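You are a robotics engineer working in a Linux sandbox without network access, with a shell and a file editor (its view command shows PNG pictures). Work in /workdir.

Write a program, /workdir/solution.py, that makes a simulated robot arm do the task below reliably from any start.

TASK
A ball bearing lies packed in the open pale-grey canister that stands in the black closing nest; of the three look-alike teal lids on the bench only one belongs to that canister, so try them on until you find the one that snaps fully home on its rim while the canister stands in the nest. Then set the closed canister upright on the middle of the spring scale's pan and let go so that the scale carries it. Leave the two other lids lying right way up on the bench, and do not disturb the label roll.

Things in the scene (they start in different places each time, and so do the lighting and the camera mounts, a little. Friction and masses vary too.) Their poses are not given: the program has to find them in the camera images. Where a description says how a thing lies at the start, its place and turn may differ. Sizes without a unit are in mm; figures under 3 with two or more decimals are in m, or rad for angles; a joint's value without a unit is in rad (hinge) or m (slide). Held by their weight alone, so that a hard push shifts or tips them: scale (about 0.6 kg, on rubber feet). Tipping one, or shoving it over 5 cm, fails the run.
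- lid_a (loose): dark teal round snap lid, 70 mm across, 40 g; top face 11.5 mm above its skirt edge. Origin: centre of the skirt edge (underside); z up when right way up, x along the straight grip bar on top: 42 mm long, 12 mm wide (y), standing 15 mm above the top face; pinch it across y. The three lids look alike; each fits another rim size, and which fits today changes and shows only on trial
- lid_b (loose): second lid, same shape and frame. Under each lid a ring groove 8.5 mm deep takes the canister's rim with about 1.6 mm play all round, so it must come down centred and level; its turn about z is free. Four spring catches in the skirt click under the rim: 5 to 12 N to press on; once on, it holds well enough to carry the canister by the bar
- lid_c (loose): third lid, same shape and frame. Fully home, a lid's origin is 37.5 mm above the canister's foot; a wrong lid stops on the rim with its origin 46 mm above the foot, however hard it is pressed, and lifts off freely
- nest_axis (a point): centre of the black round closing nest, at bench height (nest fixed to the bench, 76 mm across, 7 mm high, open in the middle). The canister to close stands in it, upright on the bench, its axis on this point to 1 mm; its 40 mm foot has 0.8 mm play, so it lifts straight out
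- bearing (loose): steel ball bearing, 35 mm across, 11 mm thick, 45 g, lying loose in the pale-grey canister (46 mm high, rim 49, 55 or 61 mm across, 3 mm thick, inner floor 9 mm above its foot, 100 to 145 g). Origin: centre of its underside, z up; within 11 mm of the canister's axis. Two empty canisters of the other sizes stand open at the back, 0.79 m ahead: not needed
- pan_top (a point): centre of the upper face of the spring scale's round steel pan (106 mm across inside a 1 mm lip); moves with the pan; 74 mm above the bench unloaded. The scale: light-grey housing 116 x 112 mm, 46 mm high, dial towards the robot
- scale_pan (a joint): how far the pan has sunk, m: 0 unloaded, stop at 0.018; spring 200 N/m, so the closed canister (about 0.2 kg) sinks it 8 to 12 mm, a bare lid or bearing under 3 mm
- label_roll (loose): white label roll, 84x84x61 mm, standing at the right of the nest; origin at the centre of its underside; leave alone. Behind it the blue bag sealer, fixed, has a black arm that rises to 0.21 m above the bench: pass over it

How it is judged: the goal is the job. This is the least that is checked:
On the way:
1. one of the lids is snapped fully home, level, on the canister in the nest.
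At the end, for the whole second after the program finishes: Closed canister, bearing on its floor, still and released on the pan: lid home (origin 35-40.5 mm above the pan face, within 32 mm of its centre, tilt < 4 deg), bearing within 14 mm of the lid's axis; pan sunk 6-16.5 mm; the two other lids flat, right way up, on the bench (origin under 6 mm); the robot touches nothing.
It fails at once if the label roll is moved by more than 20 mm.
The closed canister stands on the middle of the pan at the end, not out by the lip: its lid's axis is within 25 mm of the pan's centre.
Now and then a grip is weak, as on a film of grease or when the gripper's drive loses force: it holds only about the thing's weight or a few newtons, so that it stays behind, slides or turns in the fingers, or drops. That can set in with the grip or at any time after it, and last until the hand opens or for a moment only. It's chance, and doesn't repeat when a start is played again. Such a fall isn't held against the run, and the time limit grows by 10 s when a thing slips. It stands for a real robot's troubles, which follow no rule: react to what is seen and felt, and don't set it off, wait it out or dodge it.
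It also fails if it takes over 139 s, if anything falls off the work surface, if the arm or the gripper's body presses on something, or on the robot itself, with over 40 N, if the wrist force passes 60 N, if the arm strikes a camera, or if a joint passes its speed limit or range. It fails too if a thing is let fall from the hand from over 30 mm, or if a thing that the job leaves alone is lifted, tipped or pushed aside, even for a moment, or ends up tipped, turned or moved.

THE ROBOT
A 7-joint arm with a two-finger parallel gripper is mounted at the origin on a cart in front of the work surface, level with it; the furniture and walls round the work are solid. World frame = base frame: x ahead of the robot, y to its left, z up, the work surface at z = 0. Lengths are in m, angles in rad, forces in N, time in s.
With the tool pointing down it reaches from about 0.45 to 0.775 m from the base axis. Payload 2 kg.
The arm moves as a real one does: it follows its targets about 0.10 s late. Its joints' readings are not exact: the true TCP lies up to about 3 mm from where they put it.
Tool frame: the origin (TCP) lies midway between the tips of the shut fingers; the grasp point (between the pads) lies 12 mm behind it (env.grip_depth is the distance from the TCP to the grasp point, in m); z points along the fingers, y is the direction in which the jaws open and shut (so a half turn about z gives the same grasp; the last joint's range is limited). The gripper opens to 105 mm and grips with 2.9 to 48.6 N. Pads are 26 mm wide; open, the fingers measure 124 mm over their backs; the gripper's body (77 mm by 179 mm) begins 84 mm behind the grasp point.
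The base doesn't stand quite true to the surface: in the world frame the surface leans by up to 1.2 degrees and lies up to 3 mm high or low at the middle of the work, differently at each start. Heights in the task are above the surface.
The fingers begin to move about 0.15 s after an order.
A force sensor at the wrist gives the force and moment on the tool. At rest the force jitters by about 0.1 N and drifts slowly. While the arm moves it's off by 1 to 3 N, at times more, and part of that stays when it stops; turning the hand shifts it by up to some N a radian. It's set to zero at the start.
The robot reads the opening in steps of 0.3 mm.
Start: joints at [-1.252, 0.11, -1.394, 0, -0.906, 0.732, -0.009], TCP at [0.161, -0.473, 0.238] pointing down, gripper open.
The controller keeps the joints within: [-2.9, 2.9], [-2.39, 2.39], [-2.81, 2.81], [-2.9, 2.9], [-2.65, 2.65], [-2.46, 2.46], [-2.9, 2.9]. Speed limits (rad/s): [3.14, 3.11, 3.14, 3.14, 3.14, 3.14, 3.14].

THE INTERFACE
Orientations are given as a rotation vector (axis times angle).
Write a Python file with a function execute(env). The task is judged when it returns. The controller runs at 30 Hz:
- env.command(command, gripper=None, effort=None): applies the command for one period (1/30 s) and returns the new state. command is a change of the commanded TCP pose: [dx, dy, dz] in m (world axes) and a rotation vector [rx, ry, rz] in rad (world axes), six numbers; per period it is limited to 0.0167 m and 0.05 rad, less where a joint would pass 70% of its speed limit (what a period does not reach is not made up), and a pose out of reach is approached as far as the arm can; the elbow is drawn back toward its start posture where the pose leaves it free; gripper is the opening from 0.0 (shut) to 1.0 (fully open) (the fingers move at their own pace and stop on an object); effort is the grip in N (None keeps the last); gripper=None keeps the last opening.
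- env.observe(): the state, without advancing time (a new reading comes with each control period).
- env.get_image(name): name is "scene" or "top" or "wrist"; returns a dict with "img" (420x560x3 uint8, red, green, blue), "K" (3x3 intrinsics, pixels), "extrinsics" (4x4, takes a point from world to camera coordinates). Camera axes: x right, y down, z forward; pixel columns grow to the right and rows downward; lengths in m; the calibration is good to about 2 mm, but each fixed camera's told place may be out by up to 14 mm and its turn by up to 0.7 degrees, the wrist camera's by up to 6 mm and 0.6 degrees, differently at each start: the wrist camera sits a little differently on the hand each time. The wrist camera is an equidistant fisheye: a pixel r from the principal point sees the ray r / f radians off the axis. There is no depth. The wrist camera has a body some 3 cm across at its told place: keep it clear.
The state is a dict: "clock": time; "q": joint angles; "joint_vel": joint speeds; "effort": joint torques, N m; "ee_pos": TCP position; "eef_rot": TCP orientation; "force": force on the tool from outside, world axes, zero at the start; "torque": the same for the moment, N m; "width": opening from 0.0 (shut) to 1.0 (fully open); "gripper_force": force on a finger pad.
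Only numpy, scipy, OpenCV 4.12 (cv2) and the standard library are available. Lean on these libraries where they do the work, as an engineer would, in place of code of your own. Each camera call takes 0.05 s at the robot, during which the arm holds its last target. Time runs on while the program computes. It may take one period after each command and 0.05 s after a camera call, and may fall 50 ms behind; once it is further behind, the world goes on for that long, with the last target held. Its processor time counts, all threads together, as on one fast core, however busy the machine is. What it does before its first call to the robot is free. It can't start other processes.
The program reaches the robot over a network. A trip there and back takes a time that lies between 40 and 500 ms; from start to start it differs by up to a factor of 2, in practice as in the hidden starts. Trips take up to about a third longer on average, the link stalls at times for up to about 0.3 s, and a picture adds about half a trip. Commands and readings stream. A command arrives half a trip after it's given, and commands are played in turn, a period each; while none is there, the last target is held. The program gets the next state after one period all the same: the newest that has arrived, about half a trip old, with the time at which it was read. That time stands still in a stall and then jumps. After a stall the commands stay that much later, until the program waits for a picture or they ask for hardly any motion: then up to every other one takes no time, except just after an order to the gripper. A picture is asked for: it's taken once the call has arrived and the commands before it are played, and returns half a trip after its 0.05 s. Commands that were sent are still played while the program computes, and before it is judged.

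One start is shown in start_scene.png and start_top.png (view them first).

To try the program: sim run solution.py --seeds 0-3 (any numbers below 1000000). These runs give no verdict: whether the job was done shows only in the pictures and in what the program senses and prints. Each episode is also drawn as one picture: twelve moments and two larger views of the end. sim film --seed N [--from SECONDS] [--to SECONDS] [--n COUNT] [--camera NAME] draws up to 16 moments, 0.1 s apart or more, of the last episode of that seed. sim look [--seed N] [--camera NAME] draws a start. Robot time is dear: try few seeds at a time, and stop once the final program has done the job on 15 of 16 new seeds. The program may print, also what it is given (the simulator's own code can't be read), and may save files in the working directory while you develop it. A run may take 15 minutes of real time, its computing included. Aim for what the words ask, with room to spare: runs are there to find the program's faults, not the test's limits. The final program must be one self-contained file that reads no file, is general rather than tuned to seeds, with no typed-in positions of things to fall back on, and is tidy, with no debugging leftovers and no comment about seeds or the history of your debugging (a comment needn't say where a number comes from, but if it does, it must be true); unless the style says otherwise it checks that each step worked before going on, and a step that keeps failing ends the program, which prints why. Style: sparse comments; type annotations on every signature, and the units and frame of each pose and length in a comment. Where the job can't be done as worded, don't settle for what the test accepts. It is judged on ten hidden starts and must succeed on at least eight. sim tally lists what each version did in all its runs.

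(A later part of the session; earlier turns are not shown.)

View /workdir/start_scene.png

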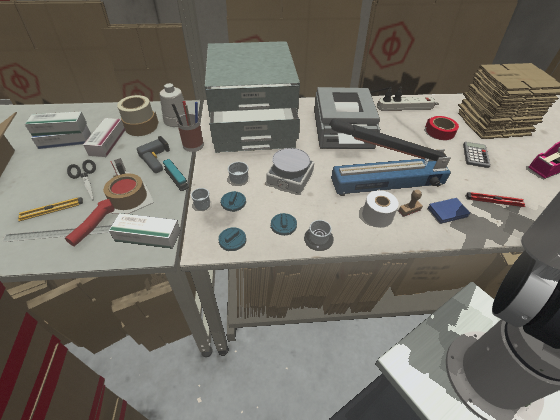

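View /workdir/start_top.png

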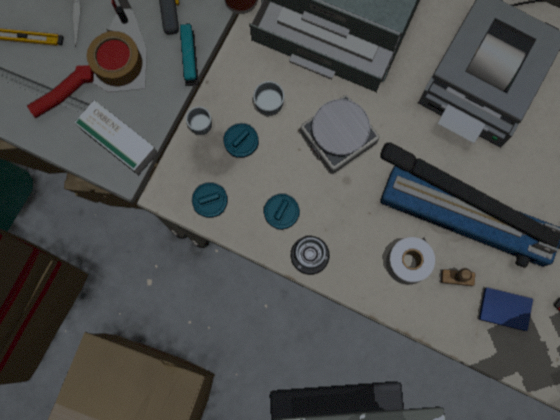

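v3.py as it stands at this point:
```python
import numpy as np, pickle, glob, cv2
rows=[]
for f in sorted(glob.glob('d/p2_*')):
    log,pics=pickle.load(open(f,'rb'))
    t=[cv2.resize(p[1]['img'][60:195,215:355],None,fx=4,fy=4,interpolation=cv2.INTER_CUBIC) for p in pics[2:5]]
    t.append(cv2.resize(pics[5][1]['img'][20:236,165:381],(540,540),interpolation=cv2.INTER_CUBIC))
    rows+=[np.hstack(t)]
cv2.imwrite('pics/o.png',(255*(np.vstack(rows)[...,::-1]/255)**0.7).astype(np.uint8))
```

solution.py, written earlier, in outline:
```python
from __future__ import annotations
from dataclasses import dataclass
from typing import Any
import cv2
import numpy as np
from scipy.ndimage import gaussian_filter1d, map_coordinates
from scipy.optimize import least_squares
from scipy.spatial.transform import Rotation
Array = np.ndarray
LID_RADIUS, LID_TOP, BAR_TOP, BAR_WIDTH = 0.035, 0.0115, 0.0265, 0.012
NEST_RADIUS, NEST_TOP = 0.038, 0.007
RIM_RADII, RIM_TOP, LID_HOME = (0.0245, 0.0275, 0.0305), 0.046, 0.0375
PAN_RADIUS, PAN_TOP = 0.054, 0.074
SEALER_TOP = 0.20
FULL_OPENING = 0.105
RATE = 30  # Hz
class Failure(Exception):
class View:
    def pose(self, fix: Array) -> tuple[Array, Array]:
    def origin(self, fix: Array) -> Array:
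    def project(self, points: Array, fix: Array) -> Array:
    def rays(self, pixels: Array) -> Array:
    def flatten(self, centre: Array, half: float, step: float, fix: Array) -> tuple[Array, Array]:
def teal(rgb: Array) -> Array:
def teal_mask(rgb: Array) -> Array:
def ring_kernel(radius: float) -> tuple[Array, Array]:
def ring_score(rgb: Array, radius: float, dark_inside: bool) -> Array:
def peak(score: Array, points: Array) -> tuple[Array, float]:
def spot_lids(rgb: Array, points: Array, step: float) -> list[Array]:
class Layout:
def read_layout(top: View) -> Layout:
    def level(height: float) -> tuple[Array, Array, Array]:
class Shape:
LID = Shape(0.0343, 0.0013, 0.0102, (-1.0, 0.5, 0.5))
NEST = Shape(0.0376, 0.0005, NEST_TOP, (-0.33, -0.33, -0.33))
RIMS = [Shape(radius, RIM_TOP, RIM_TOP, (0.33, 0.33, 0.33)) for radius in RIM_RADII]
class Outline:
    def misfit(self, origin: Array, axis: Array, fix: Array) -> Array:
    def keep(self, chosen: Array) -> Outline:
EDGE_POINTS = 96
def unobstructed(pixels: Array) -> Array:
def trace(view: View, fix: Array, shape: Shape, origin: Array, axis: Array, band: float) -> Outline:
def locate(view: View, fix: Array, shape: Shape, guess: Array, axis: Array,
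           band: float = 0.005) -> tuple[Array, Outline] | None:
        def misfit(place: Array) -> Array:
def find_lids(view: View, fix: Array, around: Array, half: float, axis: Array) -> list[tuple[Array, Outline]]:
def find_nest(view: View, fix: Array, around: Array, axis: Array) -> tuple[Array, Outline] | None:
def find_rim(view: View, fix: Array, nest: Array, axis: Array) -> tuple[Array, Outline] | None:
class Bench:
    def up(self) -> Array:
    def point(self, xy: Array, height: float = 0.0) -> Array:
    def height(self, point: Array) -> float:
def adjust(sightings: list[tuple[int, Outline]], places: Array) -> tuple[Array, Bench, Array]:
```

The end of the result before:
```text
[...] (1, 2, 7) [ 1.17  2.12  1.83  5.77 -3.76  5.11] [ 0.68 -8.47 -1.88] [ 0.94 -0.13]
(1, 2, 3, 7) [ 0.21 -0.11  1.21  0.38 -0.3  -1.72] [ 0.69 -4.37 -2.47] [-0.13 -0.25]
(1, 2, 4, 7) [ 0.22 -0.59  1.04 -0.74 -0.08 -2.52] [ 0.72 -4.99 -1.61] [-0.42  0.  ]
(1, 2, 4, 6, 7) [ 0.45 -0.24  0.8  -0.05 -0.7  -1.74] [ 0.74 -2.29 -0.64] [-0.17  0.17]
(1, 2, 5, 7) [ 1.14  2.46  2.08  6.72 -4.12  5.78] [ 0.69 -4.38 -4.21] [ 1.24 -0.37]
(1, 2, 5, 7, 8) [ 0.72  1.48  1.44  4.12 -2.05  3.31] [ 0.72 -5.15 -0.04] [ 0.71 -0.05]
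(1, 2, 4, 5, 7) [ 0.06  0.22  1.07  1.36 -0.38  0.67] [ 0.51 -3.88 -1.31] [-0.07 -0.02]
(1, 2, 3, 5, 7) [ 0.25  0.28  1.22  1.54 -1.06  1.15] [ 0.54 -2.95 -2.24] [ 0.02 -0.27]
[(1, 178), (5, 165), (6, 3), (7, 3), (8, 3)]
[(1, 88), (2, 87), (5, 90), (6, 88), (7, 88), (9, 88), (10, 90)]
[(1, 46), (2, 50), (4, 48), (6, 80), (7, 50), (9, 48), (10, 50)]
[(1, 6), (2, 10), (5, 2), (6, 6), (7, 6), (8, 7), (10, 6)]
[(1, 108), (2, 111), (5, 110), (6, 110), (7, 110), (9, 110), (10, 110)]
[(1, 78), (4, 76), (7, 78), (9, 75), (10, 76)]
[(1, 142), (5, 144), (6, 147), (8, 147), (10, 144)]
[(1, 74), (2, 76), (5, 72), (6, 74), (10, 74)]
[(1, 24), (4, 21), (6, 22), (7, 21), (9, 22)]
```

```bash
cd /workdir; cat >> solution.py <<'E'


# ---------------------------------------------------------------- the arm

def wrap(angle: float) -> float:
    return (angle + np.pi) % (2 * np.pi) - np.pi


def bearing_of(vector: Array) -> float:
    return float(np.arctan2(vector[1], vector[0]))


class Arm:
    """Moves the hand, pointing into the bench; `yaw` is the bearing of the tool's x axis, 0 to 2 pi."""

    def __init__(self, env: Any) -> None:
        self.env = env
        self.state = env.observe()
        self.target = np.array(self.state["ee_pos"])  # commanded TCP
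        self.turn = Rotation.from_rotvec(self.state["eef_rot"])  # commanded orientation
        self.yaw = bearing_of(self.turn.apply([1, 0, 0])) % (2 * np.pi)
        self.up = np.array([0.0, 0.0, 1.0])

    @property
    def tcp(self) -> Array:
        return np.array(self.state["ee_pos"])

    @property
    def measured_turn(self) -> Rotation:
        return Rotation.from_rotvec(self.state["eef_rot"])

    @property
    def opening(self) -> float:
        return self.state["width"] * FULL_OPENING

    def attitude(self, yaw: float) -> Rotation:
        lean = Rotation.from_rotvec(np.cross([0, 0, 1], self.up))
        return lean * Rotation.from_euler("xz", [np.pi, yaw])

    def step(self, target: Array, turn: Rotation | None = None) -> None:
        turn = self.turn if turn is None else turn
        self.state = self.env.command(np.append(target - self.target, (turn * self.turn.inv()).as_rotvec()))
        self.target, self.turn = target, turn

    def hold(self, seconds: float) -> None:
        for _ in range(round(seconds * RATE)):
            self.step(self.target)

    def fingers(self, opening: float, effort: float | None = None) -> None:
        self.state = self.env.command(np.zeros(6), opening / FULL_OPENING, effort)

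    def move(self, target: Array, yaw: float | None = None, speed: float = 0.35) -> None:
        yaw = self.yaw if yaw is None else yaw
        start, start_yaw = self.target, self.yaw
        lean = (self.turn * self.attitude(start_yaw).inv()).as_rotvec()
        cruise = max(np.linalg.norm(target - start) / speed, abs(yaw - start_yaw) / 1.4, 0.1)
        ramp = np.hanning(13)
        pace = np.convolve(np.ones(int(np.ceil(cruise * RATE))), ramp[1:-1])
        for share in np.cumsum(pace) / pace.sum():
            self.step(start + share * (target - start),
                      Rotation.from_rotvec((1 - share) * lean) * self.attitude(start_yaw + share * (yaw - start_yaw)))
        self.yaw = yaw

    def picture(self, camera: str = "wrist", settle: float = 0.25) -> View:
        """Returns once all earlier commands are played, so `state` is up to date afterwards."""
        self.hold(settle)
        shot = self.env.get_image(camera)
        self.state = self.env.observe()
        return View(shot["img"].astype(np.float32), np.array(shot["K"]), np.array(shot["extrinsics"]), camera == "wrist")
E
cat > harness.py <<'E'
import pickle,time,numpy as np
class Log:
    def __init__(s,env): s.env=env; s.log=[]; s.pics=[]; s.p=np.array(env.observe()['ee_pos']); s.grip_depth=env.grip_depth
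    def observe(s): return s.env.observe()
    def command(s,c,gripper=None,effort=None):
        st=s.env.command(c,gripper,effort); s.p=s.p+np.array(c[:3]); s.log.append((s.p,st,gripper)); return st
    def get_image(s,n):
        im=s.env.get_image(n); s.pics.append((n,im,s.env.observe())); return im
    def save(s,tag):
        f='d/%s_%d.pkl'%(tag,int(time.time()*1000)); pickle.dump((s.log,s.pics),open(f,'wb')); print('saved',f)
E
cat > p3.py <<'E'
import sys; sys.path.insert(0,'/workdir')
from solution import *
from harness import Log
def execute(env):
    env=Log(env)
    try: go(env)
    finally: env.save('p3')
def go(env):
    np.set_printoptions(precision=4, suppress=True)
    a=Arm(env); L=read_layout(a.picture('top',0)); Z=a.up; F=np.zeros(6); rad=np.radians
    def look(xy,z,yaw):
        o=a.attitude(rad(yaw)).apply([-0.0714,-0.0167,0]); a.move(np.array([xy[0]-o[0],xy[1]-o[1],z]),rad(yaw)); return a.picture()
    a.fingers(0.03,30)
    a.move(np.array([0.25,-0.40,0.28]),rad(115))
    V=[look(np.mean(L.lids+[L.nest]*3,0),0.24,140)]
    nest=find_nest(V[0],F,np.append(L.nest,0),Z)[0]
    V+=[look(nest,0.12,y) for y in (90,150,210)]
    c=np.mean(L.lids,0)
    V+=[look(c,0.14,y) for y in (220,310)]
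    S=[]
    for k,v in enumerate(V):
        for o,ol in find_lids(v,F,np.append(c,0),0.17,Z):
            if len(ol.rays)>50: S.append((int(np.argmin([np.linalg.norm(o[:2]-l) for l in L.lids])),ol))
        if k<=3:
            o,ol=find_nest(v,F,nest,Z); S.append((3,ol))
            if k>0: o,ol=find_rim(v,F,o,Z); S.append((4,ol))
    fix,b,xy=adjust(S,np.array(L.lids+[L.nest]*2)); print(fix,b,xy); a.up=b.up
    def creep(depth,v,limit):
        a.picture(); f0=a.state['force'][2]
        for i in range(int(depth/v*30)):
            a.step(a.target-b.up*v/30)
            if a.state['force'][2]-f0>limit: break
        a.hold(1.5); print('t',a.state['clock'],'h',b.height(a.tcp),'cmd',b.height(a.target),'f',a.state['force'][2]-f0)
    i=2; v=look(xy[i],0.09,300); o,ol=find_lids(v,fix,b.point(xy[i]),0.06,b.up)[0]; print(o-b.point(xy[i]))
    yaw=bar_direction(v,fix,o,b.up); yaw=(yaw-rad(165))%np.pi+rad(165)
    a.move(b.point(xy[i],0.045),yaw); a.move(b.point(xy[i],0.021)); creep(0.02,0.004,3)
    a.move(a.tcp+b.up*0.001); a.fingers(0,30); a.hold(1.2); a.picture(); print(a.opening,a.state['gripper_force'])
    a.move(b.point(xy[i],0.072)); a.picture()
    yaw=bearing_of(L.sealer_tip-xy[3])%(2*np.pi)
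    a.move(b.point(xy[4]-0.06*np.array([np.cos(yaw),np.sin(yaw)]),0.072),yaw); a.picture()
    a.move(b.point(xy[4],0.072)); a.picture();a.picture('scene')
    a.move(b.point(xy[4],0.066)); creep(0.025,0.004,14); a.picture()
    a.move(b.point(xy[4],0.08)); a.picture()
E
sim run p3.py --seeds 0-1
cat > plot.py <<'E'
import pickle,sys,numpy as np
log,pics=pickle.load(open(sys.argv[1],'rb')); t0,t1=map(float,sys.argv[2:4]); st=int(sys.argv[4]) if len(sys.argv)>4 else 1
np.set_printoptions(precision=1,suppress=True,linewidth=200)
for c,s,g in log[::st]:
    if t0<=s['clock']<=t1: print('%.2f'%s['clock'],c*1000,s['ee_pos']*1000,s['force'],'w%.1f g%.1f'%(s['width']*105,s['gripper_force']),g or '')
E
```

```text
seed 0: ran (43.58 s, 0.5 s of it while the program computed)
  peaks (forces smoothed over 0.04 s; joint_speed as a share of its limit): {'wrist_N': 29.9, 'joint_speed': 0.51}
  printed:
    scores 0.6332587003707886 0.5722789764404297
    [ 0.0015  0.0038 -0.0011 -0.0014 -0.0049 -0.0163] Bench(anchor=array([0.5412, 0.1344]), plane=array([ 0.001 , -0.004 ,  0.0081])) [[0.6222 0.2784]
     [0.6121 0.1705]
     [0.5034 0.1621]
     [0.4592 0.035 ]
     [0.4593 0.0352]]
    [-0.0001 -0.      0.001 ]
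    t 23.1667 h 0.011381906649261014 cmd 0.008866666666666603 f 17.34289465277227
    0.01182373074729036 39.018243607642944
    t 39.9 h 0.04827568904516764 cmd 0.044533333333333064 f 29.0759463722476
    saved d/p3_1799215728606.pkl
seed 1: ran (45.97 s, 0.47 s of it while the program computed)
  peaks (forces smoothed over 0.04 s; joint_speed as a share of its limit): {'wrist_N': 26.57, 'joint_speed': 0.57}
  printed:
    scores 0.7223060131072998 0.6248709559440613
    [-0.0049  0.0023  0.0012 -0.0018  0.0001 -0.0151] Bench(anchor=array([0.572, 0.164]), plane=array([-0.0004, -0.0174, -0.0014])) [[0.6515 0.2711]
     [0.6438 0.1769]
     [0.5288 0.2181]
     [0.5417 0.0371]
     [0.5419 0.0369]]
    [ 0.     -0.0001  0.0029]
    t 24.8333 h 0.00928584145394522 cmd 0.0065999999999999505 f 16.728887568711
    0.01182373074729036 39.40043584210798
    t 42.0833 h 0.04664190544364742 cmd 0.04200000000000054 f 26.20653333317022
    saved d/p3_1799215735893.pkl
seed 0 drawn, picture: /workdir/pics/film_12_0.png
seed 1 drawn, picture: /workdir/pics/film_12_1.png
2 run
```

```bash
cd /workdir; f=d/p3_1799215728606.pkl; python3 plot.py $f 20.3 25.5 2; echo; python3 plot.py $f 34 41.5 2;  cat > v3.py <<'E'
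import numpy as np, pickle, glob, cv2
rows=[]
for f in sorted(glob.glob('d/p3_*')):
    log,pics=pickle.load(open(f,'rb'))
    rows+=[np.hstack([cv2.resize(pics[i][1]['img'][130:350,150:350],None,fx=2.5,fy=2.5,interpolation=cv2.INTER_CUBIC) for i in (9,11,12,15)])]
cv2.imwrite('pics/o.png',np.vstack(rows)[...,::-1])
E
python3 v3.py
```

View /workdir/pics/o.png

View /workdir/pics/film_12_0.png

```text
20.33 [503.5 161.9  15.6] [503.7 161.6  18.1] [-0.7 -0.7 -0. ] w29.9 g0.0 
20.39 [503.5 161.9  15.3] [503.6 161.6  17.8] [-0.7 -0.8  0.1] w29.9 g0.0 
20.47 [503.5 161.9  15.1] [503.6 161.6  17.5] [-0.6 -0.9 -0.1] w29.9 g0.0 
20.52 [503.5 162.   14.8] [503.6 161.6  17.3] [-0.5 -1.  -0.1] w29.9 g0.0 
20.60 [503.5 162.   14.5] [503.6 161.6  17. ] [-0.3 -0.7 -0.1] w29.9 g0.0 
20.67 [503.5 162.   14.3] [503.6 161.6  16.7] [-0.3 -0.6 -0.3] w29.9 g0.0 
20.73 [503.5 162.   14. ] [503.6 161.6  16.4] [-0.6 -0.5 -0.2] w29.9 g0.0 
20.80 [503.5 162.   13.7] [503.6 161.6  16.1] [-0.6 -0.7  0. ] w29.9 g0.0 
20.86 [503.5 162.   13.5] [503.6 161.6  15.9] [-0.6 -0.8  0.2] w29.9 g0.0 
20.93 [503.5 162.   13.2] [503.6 161.6  15.6] [-1.  -0.7 -0.4] w29.9 g0.0 
21.00 [503.5 162.   12.9] [503.6 161.6  15.3] [-0.9 -0.7  0. ] w29.9 g0.0 
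21.07 [503.5 162.   12.7] [503.6 161.6  15.1] [-0.8 -0.7  0. ] w29.9 g0.0 
21.12 [503.5 162.   12.4] [503.6 161.6  14.8] [-0.8 -0.6  0. ] w29.9 g0.0 
21.20 [503.5 162.   12.1] [503.6 161.6  14.5] [-0.9 -0.6  0.3] w29.9 g0.0 
21.27 [503.5 162.   11.9] [503.6 161.6  14.3] [-0.7 -0.5  0.3] w29.9 g0.0 
21.33 [503.5 162.   11.6] [503.6 161.6  14. ] [-0.8 -0.4  0.2] w29.9 g0.0 
21.40 [503.5 162.   11.3] [503.6 161.6  13.7] [-0.8 -0.3  0.3] w29.9 g0.0 
21.46 [503.5 162.   11.1] [503.6 161.6  13.5] [-0.9 -0.2 -0. ] w29.9 g0.0 
21.53 [503.5 162.   10.8] [503.6 161.6  13.2] [-1.  -0.2 -0. ] w29.9 g0.0 
21.60 [503.5 162.   10.5] [503.6 161.6  12.9] [-0.6 -0.4 -0.1] w29.9 g0.0 
21.66 [503.5 162.   10.3] [503.6 161.6  12.8] [-1.1 -1.2  4.4] w29.9 g2.5 
21.73 [503.5 162.   10.3] [503.6 161.8  12.8] [-1.1 -1.3  4.8] w29.9 g2.5 
21.80 [503.5 162.   10.3] [503.6 162.   12.8] [-1.3 -1.7  8.2] w29.9 g4.2 
21.87 [503.5 162.   10.3] [503.7 162.   12.8] [-1.7 -1.9 10.3] w29.9 g5.1 
21.93 [503.5 162.   10.3] [503.7 162.   12.8] [-2.1 -2.  12.2] w29.9 g6.1 
22.00 [503.5 162.   10.3] [503.7 162.   12.8] [-2.7 -2.2 14.7] w29.9 g7.3 
22.07 [503.5 162.   10.3] [503.7 162.   12.8] [-3.  -2.4 16.8] w29.9 g8.4 
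22.13 [503.5 162.   10.3] [503.7 162.   12.8] [-3.2 -2.4 17.2] w29.9 g8.6 
22.20 [503.5 162.   10.3] [503.7 162.   12.8] [-3.2 -2.4 17.2] w29.9 g8.6 
22.27 [503.5 162.   10.3] [503.7 162.   12.8] [-3.3 -2.3 17.2] w29.9 g8.6 
22.33 [503.5 162.   10.3] [503.7 162.   12.8] [-3.3 -2.3 17.2] w29.9 g8.6 
22.40 [503.5 162.   10.3] [503.7 162.   12.8] [-3.3 -2.4 17.2] w29.9 g8.6 
22.47 [503.5 162.   10.3] [503.7 162.   12.8] [-3.3 -2.4 17.1] w29.9 g8.6 
22.53 [503.5 162.   10.3] [503.7 162.   12.8] [-3.2 -2.4 17.1] w29.9 g8.6 
22.60 [503.5 162.   10.3] [503.7 162.   12.8] [-3.3 -2.3 17.2] w29.9 g8.6 
22.66 [503.5 162.   10.3] [503.7 162.   12.8] [-3.3 -2.4 17.2] w29.9 g8.6 
22.73 [503.5 162.   10.3] [503.7 162.   12.8] [-3.3 -2.2 17.2] w29.9 g8.6 
22.79 [503.5 162.   10.3] [503.7 162.   12.8] [-3.2 -2.4 17.1] w29.9 g8.6 
22.87 [503.5 162.   10.3] [503.7 162.   12.8] [-3.1 -2.3 17.2] w29.9 g8.6 
22.93 [503.5 162.   10.3] [503.7 162.   12.8] [-3.2 -2.3 17.1] w29.9 g8.6 
23.00 [503.5 162.   10.3] [503.7 162.   12.8] [-3.2 -2.4 17.2] w29.9 g8.6 
23.07 [503.5 162.   10.3] [503.7 162.   12.8] [-3.3 -2.4 17.1] w29.9 g8.6 
23.13 [503.5 162.   10.3] [503.7 162.   12.8] [-3.2 -2.4 17.2] w29.9 g8.6 
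23.20 [503.5 162.   10.3] [503.7 162.   12.8] [-3.3 -2.4 17.2] w29.9 g8.6 
23.27 [503.5 162.   10.5] [503.7 162.   12.8] [-3.2 -2.4 17.1] w29.9 g8.6 
23.33 [503.5 162.   11.2] [503.7 162.   12.8] [-3.3 -2.3 17.2] w29.9 g8.6 
23.39 [503.6 162.   12.3] [503.7 162.   12.8] [-3.3 -2.3 17.1] w29.9 g8.6 
23.47 [503.6 162.   13.2] [503.7 162.   12.8] [-3.3 -2.4 17.1] w29.9 g8.6 
23.53 [503.7 162.   13.7] [503.7 162.   12.8] [-3.3 -2.3 17.1] w29.9 g8.6 
23.58 [503.7 162.   13.8] [503.7 162.   12.8] [-3.2 -2.3 17.1] w29.9 g8.6 
23.67 [503.7 162.   13.8] [503.7 162.   12.8] [-3.3 -2.4 17.1] w29.9 g8.6 
23.73 [503.7 162.   13.8] [503.7 162.   12.8] [-3.3 -2.4 17.1] w29.9 g8.6 
23.80 [503.7 162.   13.8] [503.7 162.   12.8] [-3.2 -2.4 17.2] w29.9 g8.6 
23.87 [503.7 162.   13.8] [503.7 162.   12.8] [-3.3 -2.3 17.1] w29.9 g8.6 
23.92 [503.7 162.   13.8] [503.7 162.   12.8] [-3.3 -2.4 17.2] w29.9 g8.6 
24.00 [503.7 162.   13.8] [503.7 162.   12.8] [-3.4 -2.4 17.1] w29.9 g8.6 
24.07 [503.7 162.   13.8] [503.7 162.   12.8] [-3.3 -2.4 17.2] w29.9 g8.6 
24.12 [503.7 162.   13.8] [503.7 162.   12.8] [-3.3 -2.3 17.2] w29.9 g8.6 
24.19 [503.7 162.   13.8] [503.5 162.6  12.8] [-3.2  0.7 16.9] w23.1 g8.4 
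24.26 [503.7 162.   13.8] [503.8 162.6  12.8] [ 2.5 -3.8 16.4] w12.8 g14.6 
24.32 [503.7 162.   13.8] [503.8 162.7  12.8] [ 0.2 -2.  14.2] w11.8 g39.0 
24.40 [503.7 162.   13.8] [503.8 162.7  12.8] [ 0.3 -2.3 14. ] w11.8 g39.0 
24.47 [503.7 162.   13.8] [503.8 162.7  12.8] [ 0.3 -2.3 14. ] w11.8 g39.0 
24.53 [503.7 162.   13.8] [503.8 162.7  12.8] [ 0.3 -2.3 14. ] w11.8 g39.0 
24.60 [503.7 162.   13.8] [503.8 162.7  12.8] [ 0.3 -2.2 14. ] w11.8 g39.0 
24.67 [503.7 162.   13.8] [503.8 162.7  12.8] [ 0.2 -2.2 13.9] w11.8 g39.0 
24.73 [503.7 162.   13.8] [503.8 162.7  12.8] [ 0.2 -2.3 14. ] w11.8 g39.0 
24.80 [503.7 162.   13.8] [503.8 162.7  12.8] [ 0.3 -2.1 14. ] w11.8 g39.0 
24.87 [503.7 162.   13.8] [503.8 162.7  12.8] [ 0.2 -2.3 13.9] w11.8 g39.0 
24.93 [503.7 162.   13.8] [503.8 162.7  12.8] [ 0.2 -2.2 14. ] w11.8 g39.0 
25.00 [503.7 162.   13.8] [503.8 162.7  12.8] [ 0.2 -2.2 14. ] w11.8 g39.0 
25.06 [503.7 162.   13.8] [503.8 162.7  12.8] [ 0.3 -2.3 14.1] w11.8 g39.0 

34.00 [459.5  34.7  62.7] [459.6  34.7  65.2] [ 0.1 -1.4 -0.2] w11.8 g36.4 
34.07 [459.5  34.7  62.4] [459.6  34.7  64.8] [-0.  -1.1 -0.6] w11.8 g36.4 
34.13 [459.5  34.7  62.1] [459.6  34.7  64.6] [-0.1 -1.2 -0.3] w11.8 g36.4 
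34.20 [459.5  34.7  61.9] [459.6  34.7  64.3] [ 0.1 -1.  -0.5] w11.8 g36.4 
34.27 [459.5  34.7  61.6] [459.6  34.7  64. ] [ 0.1 -1.1 -0.3] w11.8 g36.4 
34.33 [459.5  34.7  61.3] [459.6  34.7  63.8] [ 0.2 -1.  -0.6] w11.8 g36.4 
34.40 [459.5  34.7  61.1] [459.6  34.7  63.5] [ 0.3 -1.2 -0.6] w11.8 g36.4 
34.47 [459.5  34.7  60.8] [459.6  34.7  63.2] [ 0.3 -1.2 -0.4] w11.8 g36.4 
34.53 [459.5  34.7  60.5] [459.5  34.7  63. ] [-0.1 -1.1 -0.1] w11.8 g36.4 
34.60 [459.5  34.7  60.3] [459.5  34.7  62.7] [ 0.1 -1.2 -0.1] w11.8 g36.4 
34.66 [459.5  34.7  60. ] [459.5  34.7  62.5] [ 0.  -0.8  0.1] w11.8 g36.4 
34.73 [459.5  34.7  59.7] [459.5  34.7  62.2] [ 0.2 -1.   0.1] w11.8 g36.4 
34.79 [459.5  34.7  59.5] [459.5  34.7  61.9] [ 0.2 -0.8 -0. ] w11.8 g36.4 
34.87 [459.5  34.7  59.2] [459.5  34.7  61.6] [ 0.1 -0.8 -0.1] w11.8 g36.4 
34.93 [459.5  34.7  58.9] [459.5  34.7  61.4] [ 0.2 -0.9 -0.4] w11.8 g36.4 
35.00 [459.5  34.7  58.7] [459.5  34.7  61.1] [ 0.2 -1.  -0.5] w11.8 g36.4 
35.06 [459.5  34.7  58.4] [459.5  34.7  60.9] [ 0.2 -1.  -0.5] w11.8 g36.4 
35.12 [459.5  34.7  58.1] [459.5  34.7  60.6] [ 0.3 -1.1 -0.6] w11.8 g36.4 
35.18 [459.5  34.7  57.9] [459.5  34.7  60.4] [ 0.  -0.9 -0.4] w11.8 g36.4 
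35.27 [459.5  34.7  57.6] [459.5  34.7  60. ] [-0.  -1.2 -0.4] w11.8 g36.4 
35.33 [459.5  34.7  57.3] [459.5  34.7  59.8] [-0.1 -1.1 -0.4] w11.8 g36.4 
35.39 [459.5  34.7  57.1] [459.5  34.7  59.5] [ 0.1 -1.1 -0.5] w11.8 g36.4 
35.47 [459.5  34.7  56.8] [459.5  34.7  59.2] [-0.2 -1.4 -0.4] w11.8 g36.4 
35.53 [459.5  34.7  56.5] [459.5  34.7  59. ] [-0.  -1.4 -0.4] w11.8 g36.4 
35.60 [459.5  34.7  56.3] [459.5  34.7  58.7] [-0.1 -1.3 -0.4] w11.8 g36.4 
35.67 [459.5  34.7  56. ] [459.5  34.7  58.4] [ 0.1 -1.2 -0.4] w11.8 g36.4 
35.73 [459.5  34.7  55.7] [459.5  34.7  58.2] [-0.1 -1.1 -0.3] w11.8 g36.4 
35.79 [459.5  34.7  55.5] [459.5  34.7  57.9] [-0.2 -1.  -0.4] w11.8 g36.4 
35.87 [459.5  34.7  55.2] [459.5  34.7  57.6] [-0.4 -1.1 -0.3] w11.8 g36.4 
35.93 [459.5  34.7  54.9] [459.5  34.7  57.4] [-0.4 -1.2 -0.2] w11.8 g36.4 
36.00 [459.5  34.7  54.7] [459.5  34.7  57.1] [-0.2 -1.2  0.1] w11.8 g36.4 
36.07 [459.5  34.7  54.4] [459.5  34.7  56.8] [ 0.1 -1.   0.1] w11.8 g36.4 
36.12 [459.5  34.7  54.1] [459.5  34.7  56.6] [-0.  -1.2  0. ] w11.8 g36.4 
36.20 [459.5  34.7  53.9] [459.5  34.7  56.3] [ 0.1 -1.2 -0. ] w11.8 g36.4 
36.27 [459.5  34.7  53.6] [459.5  34.7  56. ] [-0.  -1.  -0.2] w11.8 g36.4 
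36.33 [459.5  34.7  53.3] [459.5  34.7  55.8] [ 0.  -1.  -0.3] w11.8 g36.4 
36.39 [459.5  34.7  53.1] [459.5  34.7  55.5] [-0.2 -1.  -0.3] w11.8 g36.4 
36.46 [459.5  34.8  52.8] [459.4  34.7  55.3] [-0.4 -0.9 -0.1] w11.8 g36.4 
36.53 [459.5  34.8  52.5] [459.3  34.7  55. ] [-0.1 -0.5  0.3] w11.8 g36.5 
36.60 [459.5  34.8  52.3] [459.4  34.7  54.7] [-0.4 -0.4  0.5] w11.8 g36.5 
36.66 [459.5  34.8  52. ] [459.4  34.7  54.5] [-0.9 -0.4  1.4] w11.8 g36.7 
36.73 [459.5  34.8  51.7] [459.4  34.7  54.4] [-1.2 -0.2  2.7] w11.8 g37.0 
36.79 [459.5  34.8  51.5] [459.4  34.7  54.2] [-1.3 -0.3  3.7] w11.8 g37.1 
36.87 [459.5  34.8  51.2] [459.5  34.7  54. ] [-1.4 -0.6  4.8] w11.8 g37.3 
36.93 [459.5  34.8  50.9] [459.6  34.7  53.8] [-1.2 -0.2  5.2] w11.8 g37.4 
37.00 [459.5  34.8  50.7] [459.7  34.7  53.5] [-1.1 -0.7  6. ] w11.8 g37.5 
37.06 [459.5  34.8  50.4] [459.7  34.7  53.3] [-1.2 -0.8  6.2] w11.8 g37.6 
37.13 [459.5  34.8  50.1] [459.8  34.7  53.1] [-1. -1.  4.] w11.8 g37.2 
37.20 [459.5  34.8  49.9] [459.8  34.7  52.4] [-0.2 -1.8  0.8] w11.8 g36.7 
37.27 [459.5  34.8  49.6] [459.8  34.7  51.9] [ 0.1 -1.5  1.3] w11.8 g36.8 
37.33 [459.5  34.8  49.3] [459.8  34.7  51.6] [ 0.1 -1.4  1.2] w11.8 g36.8 
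37.40 [459.5  34.8  49.1] [459.8  34.7  51.4] [ 0.2 -1.4  1.3] w11.8 g36.8 
37.47 [459.5  34.8  48.8] [459.7  34.7  51.2] [ 0.2 -1.3  1.1] w11.8 g36.8 
37.52 [459.5  34.8  48.5] [459.7  34.6  51. ] [ 0.2 -1.5  1.2] w11.8 g36.8 
37.60 [459.5  34.8  48.3] [459.7  34.6  50.7] [ 0.2 -1.4  1. ] w11.8 g36.9 
37.66 [459.5  34.8  48. ] [459.7  34.6  50.5] [ 0.2 -1.6  1.2] w11.8 g36.8 
37.73 [459.4  34.8  47.7] [459.7  34.6  50.2] [ 0.2 -1.4  1.4] w11.8 g36.8 
37.80 [459.4  34.8  47.5] [459.1  34.6  49.6] [-0.1 -0.5 -2. ] w11.8 g35.0 
37.86 [459.4  34.8  47.2] [458.8  34.6  49.2] [-0.2 -1.2 -0.5] w11.8 g35.2 
37.93 [459.4  34.8  46.9] [458.9  34.6  49.1] [-0.3 -1.1 -0.2] w11.8 g35.3 
37.99 [459.4  34.8  46.7] [459.2  34.6  49. ] [-0.1 -1.   0.1] w11.8 g35.4 
38.06 [459.4  34.8  46.4] [459.5  34.6  48.9] [-0.7 -0.9  2.3] w11.8 g35.8 
38.13 [459.4  34.8  46.1] [459.6  34.6  48.9] [-1.3 -1.3  5.2] w11.8 g36.3 
38.20 [459.4  34.8  45.9] [459.6  34.6  48.9] [-1.4 -1.6  8. ] w11.8 g36.8 
38.27 [459.4  34.8  45.6] [459.6  34.6  48.9] [-2.3 -1.7 10.3] w11.8 g37.3 
38.33 [459.4  34.8  45.3] [459.6  34.6  48.9] [-2.6 -1.7 12.4] w11.8 g37.6 
38.39 [459.4  34.8  45.1] [459.6  34.6  48.9] [-2.9 -1.9 14.5] w11.8 g38.0 
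38.47 [459.4  34.8  45.1] [459.6  34.6  48.9] [-3.1 -2.  16.9] w11.8 g38.5 
38.53 [459.4  34.8  45.1] [459.6  34.6  48.9] [-4.3 -2.  19.6] w11.8 g39.0 
38.60 [459.4  34.8  45.1] [459.6  34.6  48.8] [-4.6 -2.1 21.7] w11.8 g39.4 
38.66 [459.4  34.8  45.1] [459.6  34.6  48.8] [-4.8 -2.1 23.6] w11.8 g39.7 
38.73 [459.4  34.8  45.1] [459.6  34.6  48.8] [-5.7 -2.1 26.4] w11.8 g40.2 
38.80 [459.4  34.8  45.1] [459.6  34.6  48.8] [-6.1 -2.3 28.7] w11.8 g40.7 
38.87 [459.4  34.8  45.1] [459.6  34.6  48.8] [-6.1 -2.2 29.1] w11.8 g40.7 
38.92 [459.4  34.8  45.1] [459.6  34.6  48.8] [-6.1 -2.2 29.1] w11.8 g40.7 
39.00 [459.4  34.8  45.1] [459.6  34.6  48.8] [-6.2 -2.3 29.1] w11.8 g40.7 
39.07 [459.4  34.8  45.1] [459.6  34.6  48.8] [-6.1 -2.3 29.1] w11.8 g40.7 
39.13 [459.4  34.8  45.1] [459.6  34.6  48.8] [-6.1 -2.2 29.1] w11.8 g40.7 
39.20 [459.4  34.8  45.1] [459.6  34.6  48.8] [-6.2 -2.2 29. ] w11.8 g40.7 
39.26 [459.4  34.8  45.1] [459.6  34.6  48.8] [-6.1 -2.2 29.1] w11.8 g40.7 
39.33 [459.4  34.8  45.1] [459.6  34.6  48.8] [-6.2 -2.2 29.1] w11.8 g40.7 
39.40 [459.4  34.8  45.1] [459.6  34.6  48.8] [-6.2 -2.3 29.1] w11.8 g40.7 
39.47 [459.4  34.8  45.1] [459.6  34.6  48.8] [-6.1 -2.3 29.1] w11.8 g40.7 
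39.53 [459.4  34.8  45.1] [459.6  34.6  48.8] [-6.1 -2.3 29.1] w11.8 g40.7 
39.60 [459.4  34.8  45.1] [459.6  34.6  48.8] [-6.1 -2.2 29.1] w11.8 g40.7 
39.67 [459.4  34.8  45.1] [459.6  34.6  48.8] [-6.2 -2.3 29.1] w11.8 g40.7 
39.73 [459.4  34.8  45.1] [459.6  34.6  48.8] [-6.1 -2.2 29.2] w11.8 g40.7 
39.80 [459.4  34.8  45.1] [459.6  34.6  48.8] [-6.2 -2.2 29. ] w11.8 g40.7 
39.87 [459.4  34.8  45.1] [459.6  34.6  48.8] [-6.2 -2.3 29.1] w11.8 g40.7 
39.92 [459.4  34.8  45.1] [459.6  34.6  48.8] [-6.1 -2.2 29.2] w11.8 g40.7 
39.99 [459.4  34.8  45.1] [459.6  34.6  48.8] [-6.  -2.3 29.1] w11.8 g40.7 
40.07 [459.4  34.8  45.1] [459.6  34.6  48.8] [-6.2 -2.2 29. ] w11.8 g40.7 
40.13 [459.4  34.8  45.1] [459.6  34.6  48.8] [-6.1 -2.2 29. ] w11.8 g40.7 
40.80 [459.4  34.8  45.2] [459.6  34.6  48.8] [-6.1 -2.2 29.1] w11.8 g40.7 
40.87 [459.4  34.8  46.8] [459.6  34.6  48.8] [-6.2 -2.  29.1] w11.8 g40.7 
40.93 [459.5  34.8  52.8] [459.6  34.6  48.8] [-6.2 -2.1 29.2] w11.8 g40.7 
40.99 [459.5  34.7  62.8] [459.6  34.6  48.8] [-6.2 -2.2 29.1] w11.8 g40.7 
41.07 [459.6  34.6  72.9] [459.6  34.6  48.8] [-6.1 -2.2 29.1] w11.8 g40.7 
41.13 [459.6  34.5  78.8] [459.6  34.6  48.8] [-6.2 -2.1 29.2] w11.8 g40.7 
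41.20 [459.6  34.5  80.4] [459.6  34.6  48.8] [-6.1 -2.1 29.1] w11.8 g40.7 
41.26 [459.6  34.5  80.5] [459.6  34.6  48.8] [-6.1 -2.1 29.1] w11.8 g40.7 
41.33 [459.6  34.5  80.5] [459.6  34.6  48.9] [-3.  -1.5 11.7] w11.8 g37.7 
41.40 [459.6  34.5  80.5] [458.7  34.6  50.9] [ 0.9 -1.1 -4.1] w11.8 g34.9 
41.47 [459.6  34.5  80.5] [456.4  34.5  58.6] [ 0.5 -1.3 -3.7] w11.8 g34.4
```

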